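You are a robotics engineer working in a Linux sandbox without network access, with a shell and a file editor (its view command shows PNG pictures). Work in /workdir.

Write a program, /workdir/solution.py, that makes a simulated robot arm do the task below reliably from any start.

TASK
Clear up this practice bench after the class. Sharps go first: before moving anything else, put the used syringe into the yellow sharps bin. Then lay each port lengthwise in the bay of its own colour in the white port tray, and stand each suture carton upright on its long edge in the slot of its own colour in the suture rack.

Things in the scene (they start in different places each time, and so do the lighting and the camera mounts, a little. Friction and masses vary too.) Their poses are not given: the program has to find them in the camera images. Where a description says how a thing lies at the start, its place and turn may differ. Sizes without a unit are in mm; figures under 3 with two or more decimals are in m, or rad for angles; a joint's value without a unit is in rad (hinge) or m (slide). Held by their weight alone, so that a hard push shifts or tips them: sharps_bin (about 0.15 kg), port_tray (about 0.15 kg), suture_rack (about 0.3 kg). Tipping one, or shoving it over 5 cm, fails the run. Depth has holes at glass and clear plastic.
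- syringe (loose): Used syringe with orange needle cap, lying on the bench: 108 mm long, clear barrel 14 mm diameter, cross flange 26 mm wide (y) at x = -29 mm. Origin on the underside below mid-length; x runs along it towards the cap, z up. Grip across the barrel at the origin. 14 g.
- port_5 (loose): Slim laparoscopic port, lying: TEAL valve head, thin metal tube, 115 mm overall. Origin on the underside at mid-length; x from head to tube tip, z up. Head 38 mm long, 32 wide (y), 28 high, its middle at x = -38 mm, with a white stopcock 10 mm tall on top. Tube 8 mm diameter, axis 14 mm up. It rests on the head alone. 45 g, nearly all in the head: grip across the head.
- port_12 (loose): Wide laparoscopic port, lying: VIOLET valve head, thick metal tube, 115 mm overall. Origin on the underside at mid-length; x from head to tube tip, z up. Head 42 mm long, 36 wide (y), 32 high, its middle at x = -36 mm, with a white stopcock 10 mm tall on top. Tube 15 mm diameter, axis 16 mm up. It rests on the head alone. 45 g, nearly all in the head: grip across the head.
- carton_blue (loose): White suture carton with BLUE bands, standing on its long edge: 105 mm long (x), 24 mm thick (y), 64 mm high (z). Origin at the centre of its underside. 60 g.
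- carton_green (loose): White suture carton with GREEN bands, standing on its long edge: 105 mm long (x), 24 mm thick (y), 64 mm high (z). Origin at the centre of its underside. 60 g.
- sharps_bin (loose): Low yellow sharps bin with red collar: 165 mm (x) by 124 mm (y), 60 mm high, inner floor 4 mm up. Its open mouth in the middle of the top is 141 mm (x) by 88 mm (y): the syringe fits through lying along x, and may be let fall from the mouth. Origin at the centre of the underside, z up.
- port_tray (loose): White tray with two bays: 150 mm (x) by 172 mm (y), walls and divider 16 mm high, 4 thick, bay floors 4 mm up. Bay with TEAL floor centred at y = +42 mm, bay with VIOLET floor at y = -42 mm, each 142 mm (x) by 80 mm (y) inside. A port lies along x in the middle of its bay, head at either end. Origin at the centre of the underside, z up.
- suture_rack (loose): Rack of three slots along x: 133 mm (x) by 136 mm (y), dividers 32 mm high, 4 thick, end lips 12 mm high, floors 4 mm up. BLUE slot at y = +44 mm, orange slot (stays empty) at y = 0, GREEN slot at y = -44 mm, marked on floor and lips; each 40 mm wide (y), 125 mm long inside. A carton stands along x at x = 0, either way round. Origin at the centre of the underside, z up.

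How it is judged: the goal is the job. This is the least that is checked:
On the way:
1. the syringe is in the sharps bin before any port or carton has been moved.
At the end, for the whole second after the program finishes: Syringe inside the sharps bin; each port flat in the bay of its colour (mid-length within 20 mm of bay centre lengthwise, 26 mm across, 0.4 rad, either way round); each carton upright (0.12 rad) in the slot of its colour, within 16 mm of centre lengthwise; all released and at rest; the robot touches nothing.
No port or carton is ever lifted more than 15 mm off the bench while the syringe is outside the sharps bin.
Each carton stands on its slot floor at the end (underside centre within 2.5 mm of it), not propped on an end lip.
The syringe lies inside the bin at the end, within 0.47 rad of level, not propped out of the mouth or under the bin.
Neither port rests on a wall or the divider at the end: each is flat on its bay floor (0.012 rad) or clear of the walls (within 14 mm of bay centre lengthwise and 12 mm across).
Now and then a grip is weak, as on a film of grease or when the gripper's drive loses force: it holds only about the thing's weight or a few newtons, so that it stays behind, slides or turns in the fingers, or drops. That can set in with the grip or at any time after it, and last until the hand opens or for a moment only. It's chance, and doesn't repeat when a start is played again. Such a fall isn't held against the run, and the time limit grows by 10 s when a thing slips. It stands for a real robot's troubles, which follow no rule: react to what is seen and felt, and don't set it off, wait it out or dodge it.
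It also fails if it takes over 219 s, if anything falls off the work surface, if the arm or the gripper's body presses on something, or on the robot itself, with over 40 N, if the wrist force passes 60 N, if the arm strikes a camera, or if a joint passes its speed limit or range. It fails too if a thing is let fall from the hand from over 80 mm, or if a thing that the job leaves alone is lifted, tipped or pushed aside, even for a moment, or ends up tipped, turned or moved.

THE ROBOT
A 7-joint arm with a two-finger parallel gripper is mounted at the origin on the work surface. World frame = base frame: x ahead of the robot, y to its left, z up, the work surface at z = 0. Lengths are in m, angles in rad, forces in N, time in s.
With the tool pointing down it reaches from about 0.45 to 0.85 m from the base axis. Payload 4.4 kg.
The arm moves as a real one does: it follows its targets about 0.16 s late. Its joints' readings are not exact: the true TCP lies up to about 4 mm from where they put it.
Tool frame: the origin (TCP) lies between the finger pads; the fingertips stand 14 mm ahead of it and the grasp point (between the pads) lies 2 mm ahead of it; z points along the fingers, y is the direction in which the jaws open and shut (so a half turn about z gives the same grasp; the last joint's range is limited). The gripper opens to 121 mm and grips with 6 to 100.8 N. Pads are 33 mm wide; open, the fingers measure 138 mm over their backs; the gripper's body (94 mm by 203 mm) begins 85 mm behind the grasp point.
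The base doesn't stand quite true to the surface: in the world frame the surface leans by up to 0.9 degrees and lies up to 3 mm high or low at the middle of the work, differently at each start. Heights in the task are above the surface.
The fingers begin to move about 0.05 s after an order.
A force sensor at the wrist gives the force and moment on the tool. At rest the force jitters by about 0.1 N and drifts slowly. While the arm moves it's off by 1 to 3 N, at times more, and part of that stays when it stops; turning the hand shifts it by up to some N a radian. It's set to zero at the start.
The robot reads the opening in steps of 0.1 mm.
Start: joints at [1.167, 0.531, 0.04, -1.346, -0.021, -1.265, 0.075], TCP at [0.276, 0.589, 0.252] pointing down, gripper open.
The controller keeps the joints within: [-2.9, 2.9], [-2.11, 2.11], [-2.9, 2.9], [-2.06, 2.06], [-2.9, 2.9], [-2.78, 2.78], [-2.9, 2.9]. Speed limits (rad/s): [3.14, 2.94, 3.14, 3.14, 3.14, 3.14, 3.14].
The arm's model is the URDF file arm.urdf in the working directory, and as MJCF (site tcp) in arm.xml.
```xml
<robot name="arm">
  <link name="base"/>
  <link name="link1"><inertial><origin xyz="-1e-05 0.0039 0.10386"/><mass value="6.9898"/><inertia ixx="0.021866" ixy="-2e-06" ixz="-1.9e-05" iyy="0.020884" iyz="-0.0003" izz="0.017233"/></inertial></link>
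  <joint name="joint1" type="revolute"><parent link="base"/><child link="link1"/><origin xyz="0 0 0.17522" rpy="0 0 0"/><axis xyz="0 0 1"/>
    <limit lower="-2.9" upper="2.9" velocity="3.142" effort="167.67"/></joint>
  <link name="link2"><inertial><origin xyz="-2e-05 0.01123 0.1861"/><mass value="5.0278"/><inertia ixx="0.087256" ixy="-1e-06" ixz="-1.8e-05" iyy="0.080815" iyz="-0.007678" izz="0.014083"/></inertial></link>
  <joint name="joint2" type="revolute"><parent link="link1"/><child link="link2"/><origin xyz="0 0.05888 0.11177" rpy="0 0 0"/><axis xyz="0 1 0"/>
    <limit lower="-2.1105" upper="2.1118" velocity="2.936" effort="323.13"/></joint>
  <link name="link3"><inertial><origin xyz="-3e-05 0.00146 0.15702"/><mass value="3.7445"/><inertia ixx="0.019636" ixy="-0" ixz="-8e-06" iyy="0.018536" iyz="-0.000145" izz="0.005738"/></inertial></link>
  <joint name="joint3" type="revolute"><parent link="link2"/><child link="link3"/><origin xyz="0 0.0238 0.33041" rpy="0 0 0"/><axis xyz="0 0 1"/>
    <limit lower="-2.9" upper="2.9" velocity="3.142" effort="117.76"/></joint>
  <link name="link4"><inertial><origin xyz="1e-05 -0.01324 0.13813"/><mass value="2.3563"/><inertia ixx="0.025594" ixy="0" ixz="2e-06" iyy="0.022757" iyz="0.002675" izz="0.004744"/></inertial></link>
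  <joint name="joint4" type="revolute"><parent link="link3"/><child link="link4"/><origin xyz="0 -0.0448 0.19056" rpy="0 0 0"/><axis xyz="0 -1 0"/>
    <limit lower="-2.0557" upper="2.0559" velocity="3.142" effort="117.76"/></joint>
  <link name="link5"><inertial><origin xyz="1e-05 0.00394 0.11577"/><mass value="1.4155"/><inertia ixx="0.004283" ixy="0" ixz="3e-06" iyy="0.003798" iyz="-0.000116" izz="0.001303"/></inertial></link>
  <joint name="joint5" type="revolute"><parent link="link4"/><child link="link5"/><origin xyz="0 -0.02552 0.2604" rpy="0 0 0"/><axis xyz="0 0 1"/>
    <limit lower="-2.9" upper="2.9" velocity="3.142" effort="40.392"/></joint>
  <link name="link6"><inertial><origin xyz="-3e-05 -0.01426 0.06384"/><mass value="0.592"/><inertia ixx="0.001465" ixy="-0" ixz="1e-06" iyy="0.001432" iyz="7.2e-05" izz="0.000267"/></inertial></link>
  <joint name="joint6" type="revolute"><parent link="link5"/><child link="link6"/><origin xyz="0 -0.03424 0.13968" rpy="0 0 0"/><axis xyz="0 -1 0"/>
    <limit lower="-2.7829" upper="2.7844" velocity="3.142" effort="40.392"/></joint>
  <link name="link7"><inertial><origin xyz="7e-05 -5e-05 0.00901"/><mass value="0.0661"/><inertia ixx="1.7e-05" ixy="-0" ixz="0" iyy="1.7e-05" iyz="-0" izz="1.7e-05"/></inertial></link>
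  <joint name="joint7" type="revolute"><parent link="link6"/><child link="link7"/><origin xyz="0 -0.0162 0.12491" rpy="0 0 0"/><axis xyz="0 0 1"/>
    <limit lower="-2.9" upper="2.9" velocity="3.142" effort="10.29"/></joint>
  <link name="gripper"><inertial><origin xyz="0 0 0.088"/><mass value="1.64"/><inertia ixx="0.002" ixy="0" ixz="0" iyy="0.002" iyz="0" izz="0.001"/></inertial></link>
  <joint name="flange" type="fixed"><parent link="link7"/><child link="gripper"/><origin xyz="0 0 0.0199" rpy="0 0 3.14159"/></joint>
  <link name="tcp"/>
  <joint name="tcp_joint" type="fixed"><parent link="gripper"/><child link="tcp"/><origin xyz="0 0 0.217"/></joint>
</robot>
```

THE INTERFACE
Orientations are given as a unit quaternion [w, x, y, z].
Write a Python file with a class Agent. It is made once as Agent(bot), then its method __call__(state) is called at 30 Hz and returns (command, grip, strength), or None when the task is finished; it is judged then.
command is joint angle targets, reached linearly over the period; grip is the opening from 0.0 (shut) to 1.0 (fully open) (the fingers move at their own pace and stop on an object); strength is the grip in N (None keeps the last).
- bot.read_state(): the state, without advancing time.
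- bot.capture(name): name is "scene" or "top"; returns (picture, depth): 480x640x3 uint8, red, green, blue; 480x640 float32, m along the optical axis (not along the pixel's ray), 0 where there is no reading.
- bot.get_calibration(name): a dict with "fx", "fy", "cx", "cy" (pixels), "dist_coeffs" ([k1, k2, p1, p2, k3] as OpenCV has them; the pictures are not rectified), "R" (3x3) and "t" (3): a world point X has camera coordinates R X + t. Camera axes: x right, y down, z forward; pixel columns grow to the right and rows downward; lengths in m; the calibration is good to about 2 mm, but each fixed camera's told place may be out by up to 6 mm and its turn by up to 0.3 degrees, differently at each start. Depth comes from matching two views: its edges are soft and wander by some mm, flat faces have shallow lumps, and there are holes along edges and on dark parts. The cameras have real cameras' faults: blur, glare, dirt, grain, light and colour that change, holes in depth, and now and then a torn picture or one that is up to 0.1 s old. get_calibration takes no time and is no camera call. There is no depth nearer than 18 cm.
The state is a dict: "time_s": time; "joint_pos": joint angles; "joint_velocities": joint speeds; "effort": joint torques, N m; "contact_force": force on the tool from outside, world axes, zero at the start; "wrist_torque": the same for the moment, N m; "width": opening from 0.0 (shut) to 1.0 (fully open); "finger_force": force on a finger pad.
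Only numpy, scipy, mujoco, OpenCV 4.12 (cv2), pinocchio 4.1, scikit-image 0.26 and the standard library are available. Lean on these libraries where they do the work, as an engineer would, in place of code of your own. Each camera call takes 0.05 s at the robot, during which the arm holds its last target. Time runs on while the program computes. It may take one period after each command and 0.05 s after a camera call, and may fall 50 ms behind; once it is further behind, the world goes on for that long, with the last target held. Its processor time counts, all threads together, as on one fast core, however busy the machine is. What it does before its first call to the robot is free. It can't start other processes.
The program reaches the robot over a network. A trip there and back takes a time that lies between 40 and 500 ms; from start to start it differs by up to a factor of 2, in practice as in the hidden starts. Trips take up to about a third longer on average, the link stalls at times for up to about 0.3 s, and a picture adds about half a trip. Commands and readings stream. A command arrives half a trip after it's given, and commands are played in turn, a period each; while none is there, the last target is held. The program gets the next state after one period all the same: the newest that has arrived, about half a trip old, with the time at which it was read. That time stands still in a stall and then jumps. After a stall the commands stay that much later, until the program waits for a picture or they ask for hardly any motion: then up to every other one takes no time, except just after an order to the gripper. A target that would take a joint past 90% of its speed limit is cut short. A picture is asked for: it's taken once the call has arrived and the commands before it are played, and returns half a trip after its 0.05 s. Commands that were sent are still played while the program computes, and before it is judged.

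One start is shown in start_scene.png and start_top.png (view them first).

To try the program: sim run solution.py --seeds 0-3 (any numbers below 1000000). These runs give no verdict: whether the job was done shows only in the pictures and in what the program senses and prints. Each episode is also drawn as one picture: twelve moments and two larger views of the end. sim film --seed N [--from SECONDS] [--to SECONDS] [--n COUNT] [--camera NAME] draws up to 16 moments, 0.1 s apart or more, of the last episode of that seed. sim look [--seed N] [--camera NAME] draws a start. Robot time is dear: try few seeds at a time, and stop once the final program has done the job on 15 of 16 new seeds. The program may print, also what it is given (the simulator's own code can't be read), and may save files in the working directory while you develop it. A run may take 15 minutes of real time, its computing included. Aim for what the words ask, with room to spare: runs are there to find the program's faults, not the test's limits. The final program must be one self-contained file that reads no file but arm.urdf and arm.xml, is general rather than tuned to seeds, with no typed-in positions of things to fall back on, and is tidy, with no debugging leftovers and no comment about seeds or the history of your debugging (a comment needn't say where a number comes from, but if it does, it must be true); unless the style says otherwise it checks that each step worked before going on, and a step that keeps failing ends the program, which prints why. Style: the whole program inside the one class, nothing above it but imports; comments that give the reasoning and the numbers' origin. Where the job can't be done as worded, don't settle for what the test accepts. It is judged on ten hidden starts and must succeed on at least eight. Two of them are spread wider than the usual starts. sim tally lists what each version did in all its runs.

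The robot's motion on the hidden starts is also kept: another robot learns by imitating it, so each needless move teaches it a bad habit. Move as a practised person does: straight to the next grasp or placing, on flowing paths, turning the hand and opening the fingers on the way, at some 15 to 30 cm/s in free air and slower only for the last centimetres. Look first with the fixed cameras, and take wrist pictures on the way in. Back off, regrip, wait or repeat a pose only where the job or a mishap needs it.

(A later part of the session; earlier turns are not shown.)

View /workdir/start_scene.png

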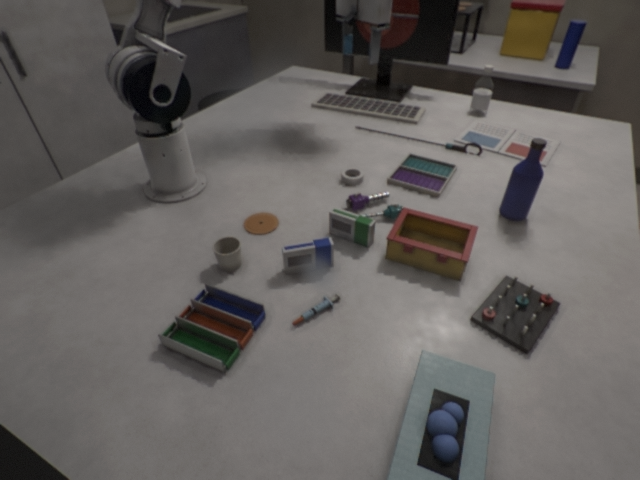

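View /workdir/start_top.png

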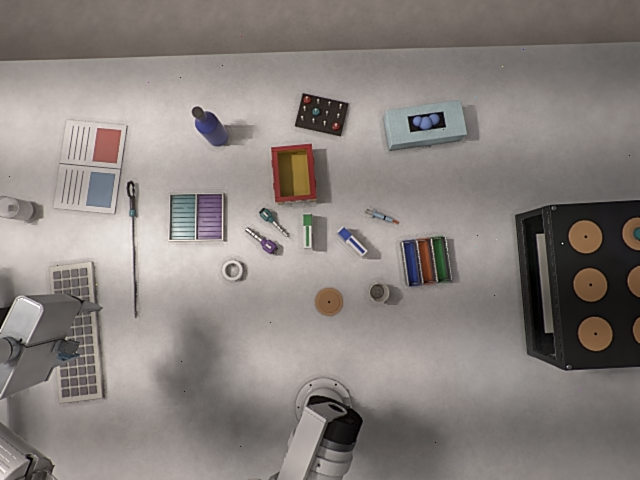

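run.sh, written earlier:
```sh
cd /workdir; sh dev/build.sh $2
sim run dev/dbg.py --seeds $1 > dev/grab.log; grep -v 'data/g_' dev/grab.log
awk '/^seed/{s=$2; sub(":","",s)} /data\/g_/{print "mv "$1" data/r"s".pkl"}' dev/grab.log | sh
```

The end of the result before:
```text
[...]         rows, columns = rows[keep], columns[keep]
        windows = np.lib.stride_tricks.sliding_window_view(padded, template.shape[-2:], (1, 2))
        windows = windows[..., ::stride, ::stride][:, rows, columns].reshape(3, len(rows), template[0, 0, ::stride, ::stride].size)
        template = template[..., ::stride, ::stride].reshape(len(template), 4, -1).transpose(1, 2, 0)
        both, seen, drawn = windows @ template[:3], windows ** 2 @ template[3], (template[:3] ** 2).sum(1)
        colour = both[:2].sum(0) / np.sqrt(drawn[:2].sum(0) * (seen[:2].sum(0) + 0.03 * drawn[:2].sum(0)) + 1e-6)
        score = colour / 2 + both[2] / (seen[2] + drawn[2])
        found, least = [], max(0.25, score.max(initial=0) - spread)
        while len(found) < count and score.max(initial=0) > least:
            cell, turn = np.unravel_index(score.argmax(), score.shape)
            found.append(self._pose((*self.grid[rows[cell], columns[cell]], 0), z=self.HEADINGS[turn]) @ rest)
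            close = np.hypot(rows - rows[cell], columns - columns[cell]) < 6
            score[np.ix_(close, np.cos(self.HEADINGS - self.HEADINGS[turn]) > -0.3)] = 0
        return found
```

```bash
cd /workdir && sed -n 255,402p dev/b_job.py
```

```bash
cd /workdir && sed -n 245,290p dev/d_cal.py; sed -n 1,118p dev/c_see.py
```

```bash
cd /workdir && cat dev/drop.py dev/run.sh dev/dbg_tail.py dev/t11.py dev/fake.py; sim tally
```

```text
        is probably still at its last pose. Returns False, for the step that has failed."""
        print(f"{name} {what}; looking for it")
        last = self.poses[name]
        nearby = {other for other, pose in self.poses.items() if np.linalg.norm((pose - last)[:2, 3]) < 0.2} - {name}
        spots = self.grid[::8, ::8][self.within[::8, ::8]]
        spots = np.c_[spots, np.zeros(len(spots))]
        # Where it may be: mostly within some 10 cm, and less so wherever the top camera has looked.
        chance = np.exp(-np.linalg.norm(spots[:, :2] - last[:2, 3], axis=1) ** 2 / 0.02) + 1e-3

        def shown(state):
            if likely and self._cameras_on(name, state, last):
                return 1.0
            return chance[self._in_sight(self.cameras[0], spots, state)].sum() / chance.sum()

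        found = None
        for attempt in range(4):
            yield from self._step_aside(shown, self.target)
            views = self._look(self.cameras)
            if found is None:
                found = self._find(name, views)
                # Back where it was expected, it has knocked nothing.
                if found is not None and self._alike(name, found, last):
                    nearby.clear()
            if found is not None:
                nearby = {other for other in sorted(nearby) if not self._confirm(other, views)}
                if not nearby or attempt:
                    break
            chance[self._in_sight(self.cameras[0], spots, views[0].state)] *= 0.02
            likely = False
        if found is None:
            # The one place that neither camera sees into is under the bin's collar.
            if name != "syringe" or np.linalg.norm((last - self.poses["bin"])[:2, 3]) > 0.1:
                raise RuntimeError(f"{name} cannot be found")
            print("The syringe left the hand over the bin and lies nowhere else, so it is under the collar")
            self.poses[name] = self._home(name)
            self.hidden.add(name)
        self.stale = (self.stale | nearby) - {name}
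        self.placed = {item for item in self.ITEMS if self._at_home(item, self.poses[item])}
        self.unchecked = (self.unchecked | self.stale) & self.placed - self.hidden - {name}
        self.stray = name
        return False

    def _alike(self, name, pose, other):
        """Whether two poses have a thing on about the same spot and the same way up."""
        return np.linalg.norm(self._apply(pose - other, self.extent[name].mean(0))) < 0.02 and pose[2, :3] @ other[2, :3] > 0.8

    def _confirm(self, name, views):
        """Bring the pose of a thing that may have been knocked up to date, if the views allow."""
        fit = self._refit(name, views)
        if fit is None:
            return False
        moved = abs(self._apply(fit.pose - self.poses[name], self.extent[name])).max() > 0.005
        return (fit.score > self.GOOD_MATCH and not moved) or self._find(name, views) is not None

    # ------------------------------------------------------------------ planning a move

    def _plan(self, name):
        """The cheapest way to move a thing on, or None. Costs are roughly seconds."""
        heights = self._obstacles(name)
        around = self._standing(heights, self.poses[name][:2, 3])
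        best = None
        for grip in sorted(self._grips(name), key=lambda grip: grip.cost):
            if best is not None and grip.cost > best.cost - best.release_cost + 0.5:
                break
            # Open as wide as leaves the same room inside the fingers as outside, up to 15 mm each.
            room, spare, across = -1.0, 0.0, grip.width + 2 * grip.slack
            for trial in (0.015, 0.011, 0.008, 0.006, 0.004):
                trial = min(trial, (self.STROKE - across) / 2)
                if trial > room:
                    boxes = self._hand_boxes(across + 2 * trial)
                    room, spare = max((room, spare), (min(trial, self._clearance(grip.grasp, boxes, around)), trial))
            grip.opening = across + 2 * spare
            grip.cost += 400 * max(0, 0.008 - room)
            if room < -0.001 or spare < 0.002 or self._lowest(grip.grasp, boxes[2:]) < 0.01 or (best and grip.cost > best.cost):
                continue
            grip.joints = self._trace(self.target, self.joints, grip.grasp)
            if grip.joints is not None and self._add_release(grip, heights) and (best is None or grip.cost < best.cost):
                best = grip
        return best

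    @staticmethod
    def _top(pose):
        """The thing's own axis that points most nearly up, as a signed unit vector."""
        axis = abs(pose[2, :3]).argmax()
        return np.eye(3)[axis] * np.sign(pose[2, axis])

    def _next_turn(self, name, top):
        """Towards upright by quarter turns about the jaws' axis: that axis and the next one on top.
        A port on its side is too long to turn end to end, so it goes by way of standing on its cap."""
        x, _, z = np.eye(3)
        if top[1]:
            return (2, x) if name.startswith("port") else (0, z)
        return (1, x) if top[2] < 0 else (1, z)

    def _corner_drop(self, tilt):
        """How far the lowest corner of a tilted 33 mm wide finger lies under the TCP."""
        return self.TIP * np.cos(tilt) + 0.0165 * abs(np.sin(tilt))

    def _headings(self, heading, place):
        """The equivalent headings, half a turn apart, that the last joint can reach at a place."""
        bearing = np.arctan2(place[1], place[0])
        nearest = bearing + (heading - bearing + np.pi / 2) % np.pi - np.pi / 2
        return [turned for turned in nearest + np.pi * np.arange(-1, 2) if abs(turned - bearing) < 2.85]

    def _grips(self, name):
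        """Ways to grip a thing as it lies: to take it home, to turn it over, or, as a last resort,
        only to move it to where there is room for one of those."""
        item, pose = self.ITEMS[name], self.poses[name]
        if name == "syringe":
            # It is round, so its roll is of no account.
            pose = (self._pose(self._apply(pose, item.middle), y=-np.arcsin(pose[2, 0]), z=self._heading(pose))
                    @ self._pose(-np.array(item.middle)))
        top = np.eye(3)[2] if name == "syringe" else self._top(pose)
        ways = [(0, *self._next_turn(name, top))]
        ways += [(8, jaw, top) for jaw in range(3) if not top[jaw] and (top[2] < 1 or jaw == 0)]
        for base_cost, jaw, new_top in ways:
            middle, half = np.array(item.middle), np.array(item.half)
            if jaw == 0:
                # End to end, which still works on a thing that lies along a wall.
                middle[0], half[0] = 0, self.extent[name][:, 0].max()
            part = self.hull[name][abs(self.hull[name][:, 0] - middle[0]) <= half[0] + 1e-4]
            middle = self._apply(pose, middle)
            lowest = self._floor(middle) + 0.003
            # Shutting squares the thing up until the jaws' axis is level.
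            axis = pose[:3, jaw]
            squared = self._pose(middle)
            squared[:3, :3] = Rotation.align_vectors(axis * (1, 1, 0), axis)[0].as_matrix()
            squared = squared @ self._pose(-middle) @ pose
            # Until then it takes up more room, as does a rolled port, whose stopcock may point either way.
            slack = abs((self._apply(pose, part) - middle) @ squared[:3, jaw]).max() - half[jaw]
            slack = max(slack, 0.01 * (name.startswith("port") and top[2] < 1 and jaw > 0))
            up, new_up, turning = squared[:3, :3] @ top, squared[:3, :3] @ new_top, new_top @ top < 1
            for heading in self._headings(np.arctan2(-axis[0], axis[1]), middle):
                ahead = np.array([np.cos(heading), np.sin(heading), 0])
                lean = np.arctan2(new_up @ ahead, new_up[2])
                if turning:
                    # The quarter turn is shared between pick and release, with both fingertip corners off the bench.
                    options = [(cost, lean * share, middle + sum(way * max(0, 0.026 - abs(own) @ half) for way, own in ((up, top), (new_up, new_top))))
                               for cost, share in ((0, 0.5), (1, 0.35))]
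                else:
                    # The pads take the top 29 mm at most, which keeps them over the rack's dividers.
                    depth = abs(top) @ half
                    tips = max(item.tips, 2 * depth - 0.029) - depth
                    slide = np.clip(half.sum() - depth - half[jaw] - 0.02, 0.011 * (jaw == 0), 0.025)
                    options = [(abs(tilt - lean) * 4 + 40 * abs(shift) + 150 * lift, tilt,
                                middle + up * (tips + lift + self._corner_drop(tilt - lean)) + np.cross(np.cross(up, ahead), up) * shift)
                               for tilt in {np.clip(lean, -0.6, 0.6), lean / 2 - 0.3, lean / 2 + 0.3}
                               for shift in {0, slide, -slide} for lift in {0, 0.013 * (0.01 < depth < 0.02)}]
```

```text
        The fingers go to `opening` once the hand is on its way sideways. If `watch` reports
        trouble the hand brakes along the path. Returns the trouble, or None."""
        def lengths(points):
            steps = np.diff(points, axis=0)
            turning = np.linalg.norm(steps[:, 3:], axis=1) * self.SPEED / self.TURN_SPEED
            return np.r_[0, np.cumsum(np.maximum(np.linalg.norm(steps[:, :3], axis=1), turning) + 1e-9)]

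        def at(points, marks, wanted):
            return np.array([np.interp(wanted, marks, column) for column in points.T]).T

        marks = lengths(path)
        along = np.linspace(0, marks[-1], int(marks[-1] / 0.002) + 3)
        path, step = at(path, marks, along), along[1]
        # Limits: 1.2 m/s2 sideways in bends, 0.7 m/s2 when gathering or losing speed.
        bend = np.linalg.norm(np.gradient(np.gradient(ndimage.gaussian_filter1d(
            path[:, :3], 3, axis=0, mode="nearest"), step, axis=0), step, axis=0), axis=1)
        cap = np.minimum(self.SPEED ** 2, np.minimum(1.2 / (bend + 1e-6), 2 * landing * (along[-1] - along)))
        cap[0] = 0
        speed = np.sqrt((cap + 2 * 0.7 * abs(along[:, None] - along)).min(1))
        times = np.r_[0, np.cumsum(2 * step / (speed[1:] + speed[:-1]))]
        # Averaging over a few periods takes the steps out of the acceleration.
        ticks = np.arange(-2, times[-1] / self.PERIOD + 3)
        targets = ndimage.convolve1d(at(path, times, ticks * self.PERIOD), np.array([1, 2, 3, 2, 1]) / 9, 0, mode="nearest")
        index, pace, trouble = 0.0, 1.0, None
        aside = min(0.01, np.linalg.norm((path[-1] - path[0])[:2]) / 2)
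        while index < len(targets) - 1 and pace > 0:
            # Where a joint would pass 2.2 rad/s, 70 % of its limit, the step is shortened.
            stride = pace
            for _ in range(3):
                target = at(targets, np.arange(len(targets)), index + stride)
                joints = self._solve(target, self.joints, 0.0)
                if joints is None:
                    raise RuntimeError(f"the hand's path leaves the arm's range at {np.round(target, 3)}")
                excess = abs(joints - self.joints).max() / (2.2 * self.PERIOD)
                if excess < 1.02:
                    break
                stride /= excess
            index, self.target, self.joints = index + stride, target, joints
            if opening is not None and np.linalg.norm(target[:2] - path[0, :2]) >= aside:
                self.opening = opening
            yield
            trouble = trouble or (watch() if watch else None)
            if trouble:
                pace -= 0.5
        return trouble

    # ------------------------------------------------------------------ models

    @staticmethod
    def _shapes():
        """Each thing as boxes (colour, x0, x1, y0, y1, z0, z1) and rods along x (colour, x0, x1,
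        radius, axis height), in mm. Sizes are the task's; markings were read from pictures."""
        def port(colour, length, width, height, tube):
            neck, axis, side = length - 57.5, height / 2, width / 2
            return [(colour, -51.5, neck - 3, -side, side, 5, height - 5), (colour, -51.5, neck - 3, 5 - side, side - 5, 0, height),
                    ("black", -57.5, -51.5, axis - 2.5, axis), (colour, neck - 3, neck + 2, axis - 2, axis),
                    (colour, neck + 2, neck + 12, tube / 2 + 4, axis), ("grey", neck, 57.5, tube / 2, axis),
                    ("white", length / 2 - 62.5, length / 2 - 46.5, -3, 3, height, height + 10)]

        def carton(colour):
            return [("white", -52.5, 52.5, -12, 12, 0, 64), (colour, 15, 47, -12.2, 12.2, -0.2, 64.2),
                    (colour, -48, 12, -4.5, 4.5, 63, 64.2), ("grey", -43, 7, -12.2, 12.2, 18, 48)]

        tray = [("teal", -71, 71, 2, 82, 0, 4), ("violet", -71, 71, -82, -2, 0, 4)]
        tray += [("white", -75, 75, y - 2, y + 2, 0, 16) for y in (-84, 0, 84)]
        tray += [("white", x - 2, x + 2, -86, 86, 0, 16) for x in (-73, 73)]
        rack = [("grey", -66.5, 66.5, y - 2, y + 2, 0, 32) for y in (-66, -22, 22, 66)]
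        rack += [("grey", -66, 66, -66, 66, 0, 3.8)] + [("grey", x - 2, x + 2, -66, 66, 0, 12) for x in (-64.5, 64.5)]
        for colour, y in (("blue", 44), ("orange", 0), ("green", -44)):
            rack += [(colour, -62, 62, y - 15.5, y + 15.5, 0, 4)]
            rack += [(colour, x - 1, x + 1, y - 19, y + 19, 4, 22) for x in (-67.5, 67.5)]
            rack += [(colour, -60, 60, side - 0.3, side + 0.3, 5, 26) for side in (y - 20, y + 20)]
        sharps = [("yellow", -80, 80, -60, 60, 0, 4)]
        for s in (-1, 1):
            sharps += [("yellow", -81, 81, 57 * s, 60 * s, 0, 56), ("yellow", 78 * s, 81 * s, -60, 60, 0, 56),
                       ("red", -82.5, 82.5, 44 * s, 62 * s, 55, 60), ("red", 70.5 * s, 82.5 * s, -62, 62, 55, 60)]
        syringe = [("white", -54, -29, 4, 7), ("clear", -30, -28, -13, 13, 0, 14), ("clear", -29, 30, 7, 7),
                   ("black", 4, 9, 7.2, 7), ("orange", 32, 54, 5, 7)]
        return {"bin": sharps, "tray": tray, "rack": rack, "syringe": syringe,
                "port_5": port("teal", 38, 32, 28, 8), "port_12": port("violet", 42, 36, 32, 15),
                "carton_blue": carton("blue"), "carton_green": carton("green")}

    def _build_model(self):
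        """One MuJoCo model serves for kinematics and for drawing: the arm, bench and things."""
        spec = mujoco.MjSpec.from_file("arm.xml")
        kinds = mujoco.mjtGeom
        spec.worldbody.add_geom(type=kinds.mjGEOM_PLANE, size=[0, 0, 1], rgba=[1, 1, 1, 1])
        # The arm (group 1) only marks what it hides. Its parts, measured in depth pictures and widened
        # by about 5 mm, are rods (link, radius, y0, z0, y1, z1), and boxes for the hand.
        for link, radius, y0, z0, y1, z1 in (
                (1, 0.085, 0, -0.175, 0, 0.05), (2, 0.08, -0.165, 0.015, 0.05, 0.015), (2, 0.06, 0.024, 0, 0.024, 0.5),
                (4, 0.064, -0.055, 0, 0.142, 0), (4, 0.044, -0.026, 0, -0.026, 0.4),
                (6, 0.043, -0.036, 0, 0.113, 0), (6, 0.033, -0.016, 0, -0.016, 0.145)):
            spec.body(f"link{link}").add_body().add_geom(type=kinds.mjGEOM_CYLINDER, size=[radius, 0, 0], group=1,
                                                         fromto=[0, y0, z0, 0, y1, z1])
        hand = spec.body("gripper")
        for middle, half in (([0, 0, 0.064], [0.034, 0.104, 0.068]), ([-0.047, 0, 0.112], [0.022, 0.018, 0.022])):
            hand.add_body().add_geom(type=kinds.mjGEOM_BOX, size=half, pos=middle, group=1)
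        for side in ("left", "right"):
            finger = hand.add_body(name=side, pos=[0, 0, 0.182])
            finger.add_geom(type=kinds.mjGEOM_BOX, size=[0.0165, 0.005, 0.05], group=1)
        self.hull, self.extent = {}, {}
        for name, parts in self._shapes().items():
            body = spec.worldbody.add_body(name=name, mocap=True)
            corners = []
            for colour, *size in parts:
                size, rgba = np.array(size) / 1000, [*self.COLOURS[colour], 1]
                if len(size) == 6:
                    low, high = size[::2], size[1::2]
                    body.add_geom(type=kinds.mjGEOM_BOX, pos=(low + high) / 2, size=abs(high - low) / 2, rgba=rgba)
                else:
                    x0, x1, radius, z = size
                    low, high = [x0, -radius, z - radius], [x1, radius, z + radius]
                    body.add_geom(type=kinds.mjGEOM_CYLINDER, size=[radius, 0, 0], fromto=[x0, 0, z, x1, 0, z], rgba=rgba)
                corners += itertools.product(*zip(low, high))
            self.hull[name] = np.array(corners)
            self.extent[name] = np.array(list(itertools.product(*zip(np.min(corners, 0), np.max(corners, 0)))))
            # mj_multiRay culls by a sphere round the inertial frame, so that must lie at the middle.
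            body.explicitinertial, body.mass, body.inertia = True, 1, [1, 1, 1]
            body.ipos, body.iquat = self.extent[name].mean(0), [1, 0, 0, 0]
        self.model = spec.compile()
        self.data = mujoco.MjData(self.model)
        self.shoulder = self.model.body("link1").pos.copy()

    @staticmethod
    def _pose(position=(0, 0, 0), **turn):
        """A pose from a position and turns about the fixed axes, in the order given."""
        pose = np.eye(4)
        pose[:3, 3] = position
        if turn:
            pose[:3, :3] = Rotation.from_euler("".join(turn), list(turn.values())).as_matrix().reshape(3, 3)
        return pose

    @staticmethod
    def _apply(pose, points):
        return np.asarray(points) @ pose[:3, :3].T + pose[:3, 3]

    @staticmethod
    def _heading(pose):
        return np.arctan2(pose[1, 0], pose[0, 0])

    def _stage(self, poses, state=None):
        """Set the model for drawing. Things without a pose go under the bench."""
        for name in self.extent:
            pose = poses[name] if name in poses else self._pose((0, 0, -1))
            index = self.model.body(name).mocapid[0]
            self.data.mocap_pos[index] = pose[:3, 3]
            mujoco.mju_mat2Quat(self.data.mocap_quat[index], pose[:3, :3].ravel())
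        if state is not None:
            self.data.qpos[:] = state["joint_pos"] + self.link[7:]
            for side, sign in (("left", 1), ("right", -1)):
                self.model.body(side).pos[1] = sign * (state["width"] * self.STROKE / 2 + 0.005)
        mujoco.mj_kinematics(self.model, self.data)

    def _cast(self, eye, rays, arm=False):
        """Cast rays into the staged model: the point, colour and body that each one meets."""
        flat = np.ascontiguousarray(rays, float).reshape(-1)
        count = len(flat) // 3
        geom, reach = np.zeros(count, np.int32), np.zeros(count)
        groups = np.array([not arm, arm, 0, 0, 0, 0], np.uint8)
        mujoco.mj_multiRay(self.model, self.data, eye, flat, groups, True, -1, geom, reach, None, count, 10.0)
        geom, reach = geom.reshape(rays.shape[:-1]), reach.reshape(rays.shape[:-1])
        body = np.where(geom < 0, 0, self.model.geom_bodyid[geom])
```

```text

_Dbg = Agent
class Agent(_Dbg):
    WHO=('syringe','port_5','port_12','carton_blue','carton_green')
    def __init__(s,bot):
        super().__init__(bot); s.dropped=set(); s.count=None; s.rng=np.random.default_rng()
    def _place(s,plan):
        if plan.name in s.WHO and plan.name not in s.dropped:
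            s.dropped.add(plan.name); s.count=int(s.rng.uniform(8,62)); print('   ### drop',plan.name,s.count)
        yield from super()._place(plan)
    def __call__(s,st):
        r=super().__call__(st)
        if r is not None and s.count is not None:
            s.count-=1
            if s.count<0: r=(r[0],r[1]+.06,r[2])
            if s.count<-5: s.count=None
        return r
cd /workdir; sh dev/build.sh $2
sim run dev/dbg.py --seeds $1 > dev/grab.log; grep -v "data/g_" dev/grab.log | cut -c1-330
awk '/^seed/{s=$2; sub(":","",s)} /data\/g_/{print "mv "$1" data/r"s".pkl"}' dev/grab.log | sh


_Base = Agent
import pickle, time
class Agent(_Base):
    def __init__(s, bot):
        s.log=[]; s.fn='/workdir/data/g_%d.pkl'%(time.time()*1e6); print(s.fn); s.shots=[]; s.notes=[]; super().__init__(bot); np.set_printoptions(precision=2,suppress=True,linewidth=220)
    def note(s,*a):
        s.notes.append((s.state['time_s'],a))
        if a[0]!='hand': print('%.1f'%s.state['time_s'],*[round(float(x),3) if isinstance(x,(float,np.floating)) else x for x in a])
    def _capture(s,c):
        r=super()._capture(c); s.shots.append(dict(shots=[(x[0].name,cv2.imencode('.jpg',x[1],[cv2.IMWRITE_JPEG_QUALITY,97,cv2.IMWRITE_JPEG_SAMPLING_FACTOR,cv2.IMWRITE_JPEG_SAMPLING_FACTOR_444])[1],np.clip(x[2]*1e4,0,65000).astype('u2'),x[3]) for x in r],poses=dict(s.poses),link=s.link.copy(),target=s.target)); return r
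    def dump(s):
        pickle.dump(dict(log=s.log,shots=s.shots,notes=s.notes,poses=s.poses,cal={n:s.bot.get_calibration(n) for n in s.CAMERAS},link=s.link),open(s.fn,'wb'))
    def _recover(s,*a,**k):
        r=yield from super()._recover(*a,**k); s.dump(); return r
    def __call__(s,st):
        try: r=super().__call__(st)
        except Exception:
            import traceback; print(traceback.format_exc()); r=None
        s.log.append((st,s.target,s.opening,s.joints))
        if r is None:
            s.dump()
        return r
import sys; sys.path.insert(0,'dev'); sys.argv=['',0,0]
from fake import *
from fake import _Base
ims=[]
for sd in (0,2,5,9,13,15):
    d=pickle.load(open(f'data/s{sd}.pkl','rb')); b=Bot(d); a=_Base(b); a.note=lambda *x:0; a.state=b.st; a.joints=b.st['joint_pos']; a._first_look()
    c=a.cameras[1]; P=a._cloud(c,cv2.medianBlur(d['scene'][0][1],5))[c.back_height>0]; H=np.zeros(a.GRID_SHAPE); np.maximum.at(H,a._cells(P),P[:,2])
    lab,n=ndimage.label(cv2.dilate((a.clutter>.005).astype('u1'),np.ones((3,3))))
    print(sd,[(a.grid[lab==i].mean(0).round(2).tolist(),round(a.clutter[lab==i].max()*1e3),round(H[lab==i].max()*1e3)) for i in range(1,n+1) if (lab==i).sum()>40 and abs(a.grid[lab==i].mean(0)[1])<.55])
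    ims.append(np.hstack([cv2.resize(cv2.applyColorMap(np.clip(h[::-1,::-1][20:150,40:300]/.1*255,0,255).astype('u1'),cv2.COLORMAP_TURBO),None,fx=2,fy=2,interpolation=0) for h in(a.clutter,H)]))
cv2.imwrite('pics/v.png',np.vstack([np.hstack(ims[i:i+2]) for i in(0,2,4)]))
# kinematic dry run on recorded first pictures; later looks are skipped
import pickle,sys,time,os
os.environ['OMP_NUM_THREADS']=os.environ['OPENBLAS_NUM_THREADS']='1'
os.system('sh dev/build.sh'); exec(open('dev/dbg.py').read())
class Bot:
    def __init__(s,d): s.d=d; s.st=dict(d['state'])
    def get_calibration(s,n): return s.d['cal'][n]
    def capture(s,n): return s.d[n][0]
    def read_state(s): return dict(s.st)
class Dry(Agent):
    def _look(s,c): s.cams=c; return []
    def dump(s): pass
    def _check(s,v,names):
        for n in list(names):
            if any(c in [x.name for x in s.cams] for c in [x.name for x in s._cameras_on(n,s.state)]): s.unchecked.discard(n)
    def _pick(s,p): s.bot.w=p.width; return (yield from super()._pick(p))
    def _inspect(s,pl): print('   inspect',s.unchecked); p=s.target; yield from super()._inspect(pl); print('   moved',(s.target-p)[:3])
def dry(a,b):
    Q=[];T=[]; b.w=0; a.path=[]
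    while 1:
        t=time.time(); r=_Base.__call__(a,dict(b.st)); T.append(time.time()-t)
        if r is None: break
        b.st['joint_pos']=r[0]; b.st['time_s']+=1/30; Q.append(r[0]); b.st['width']=max(r[1],b.w/.121); b.st['finger_force']=12.*(r[1]<b.w/.121); a.path.append(a.target)
    T=np.array(T); print('  time %.1f'%(len(Q)/30),abs(np.diff(Q,axis=0)).max(0)*30,T[T>.06],'zmax %.2f'%np.array(a.path)[120:-40,2].max())
if __name__=='__main__':
  for sd in range(int(sys.argv[1]),int(sys.argv[2])):
    b=Bot(pickle.load(open(f'data/s{sd}.pkl','rb'))); a=Dry(b); a.note=lambda *x:print('  ',*x) if x[0] in('pick','first') else 0; print(sd); dry(a,b)
version 1, dev/grab.py: 16 runs, on seeds 0-15; peak wrist force 0 N, highest fall 0 mm, largest shift of a thing to be left alone 0 mm
version 2, dev/probe.py: 2 runs, on seeds 0-1; peak wrist force 41 N, highest fall 0 mm, largest shift of a thing to be left alone 0 mm
version 3, dev/dbg.py: 4 runs, on seeds 0-3; peak wrist force 8 N, highest fall 8 mm, largest shift of a thing to be left alone 0 mm
version 4, dev/dbg.py: 4 runs, on seeds 4,8-9,14; peak wrist force 14 N, highest fall 6 mm, largest shift of a thing to be left alone 0 mm
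version 5, dev/dbg.py: 3 runs, on seeds 20-22; peak wrist force 6 N, highest fall 57 mm, largest shift of a thing to be left alone 0 mm
version 6, dev/dbg.py: 4 runs, on seeds 20-23; peak wrist force 62 N, highest fall 78 mm, largest shift of a thing to be left alone 0 mm
version 7, dev/dbg.py: 2 runs, on seeds 24-25; peak wrist force 21 N, highest fall 31 mm, largest shift of a thing to be left alone 0 mm
version 8, dev/dbg.py: 2 runs, on seeds 24,26; peak wrist force 41 N, highest fall 28 mm, largest shift of a thing to be left alone 4 mm
The program as it stands hasn't run.
```

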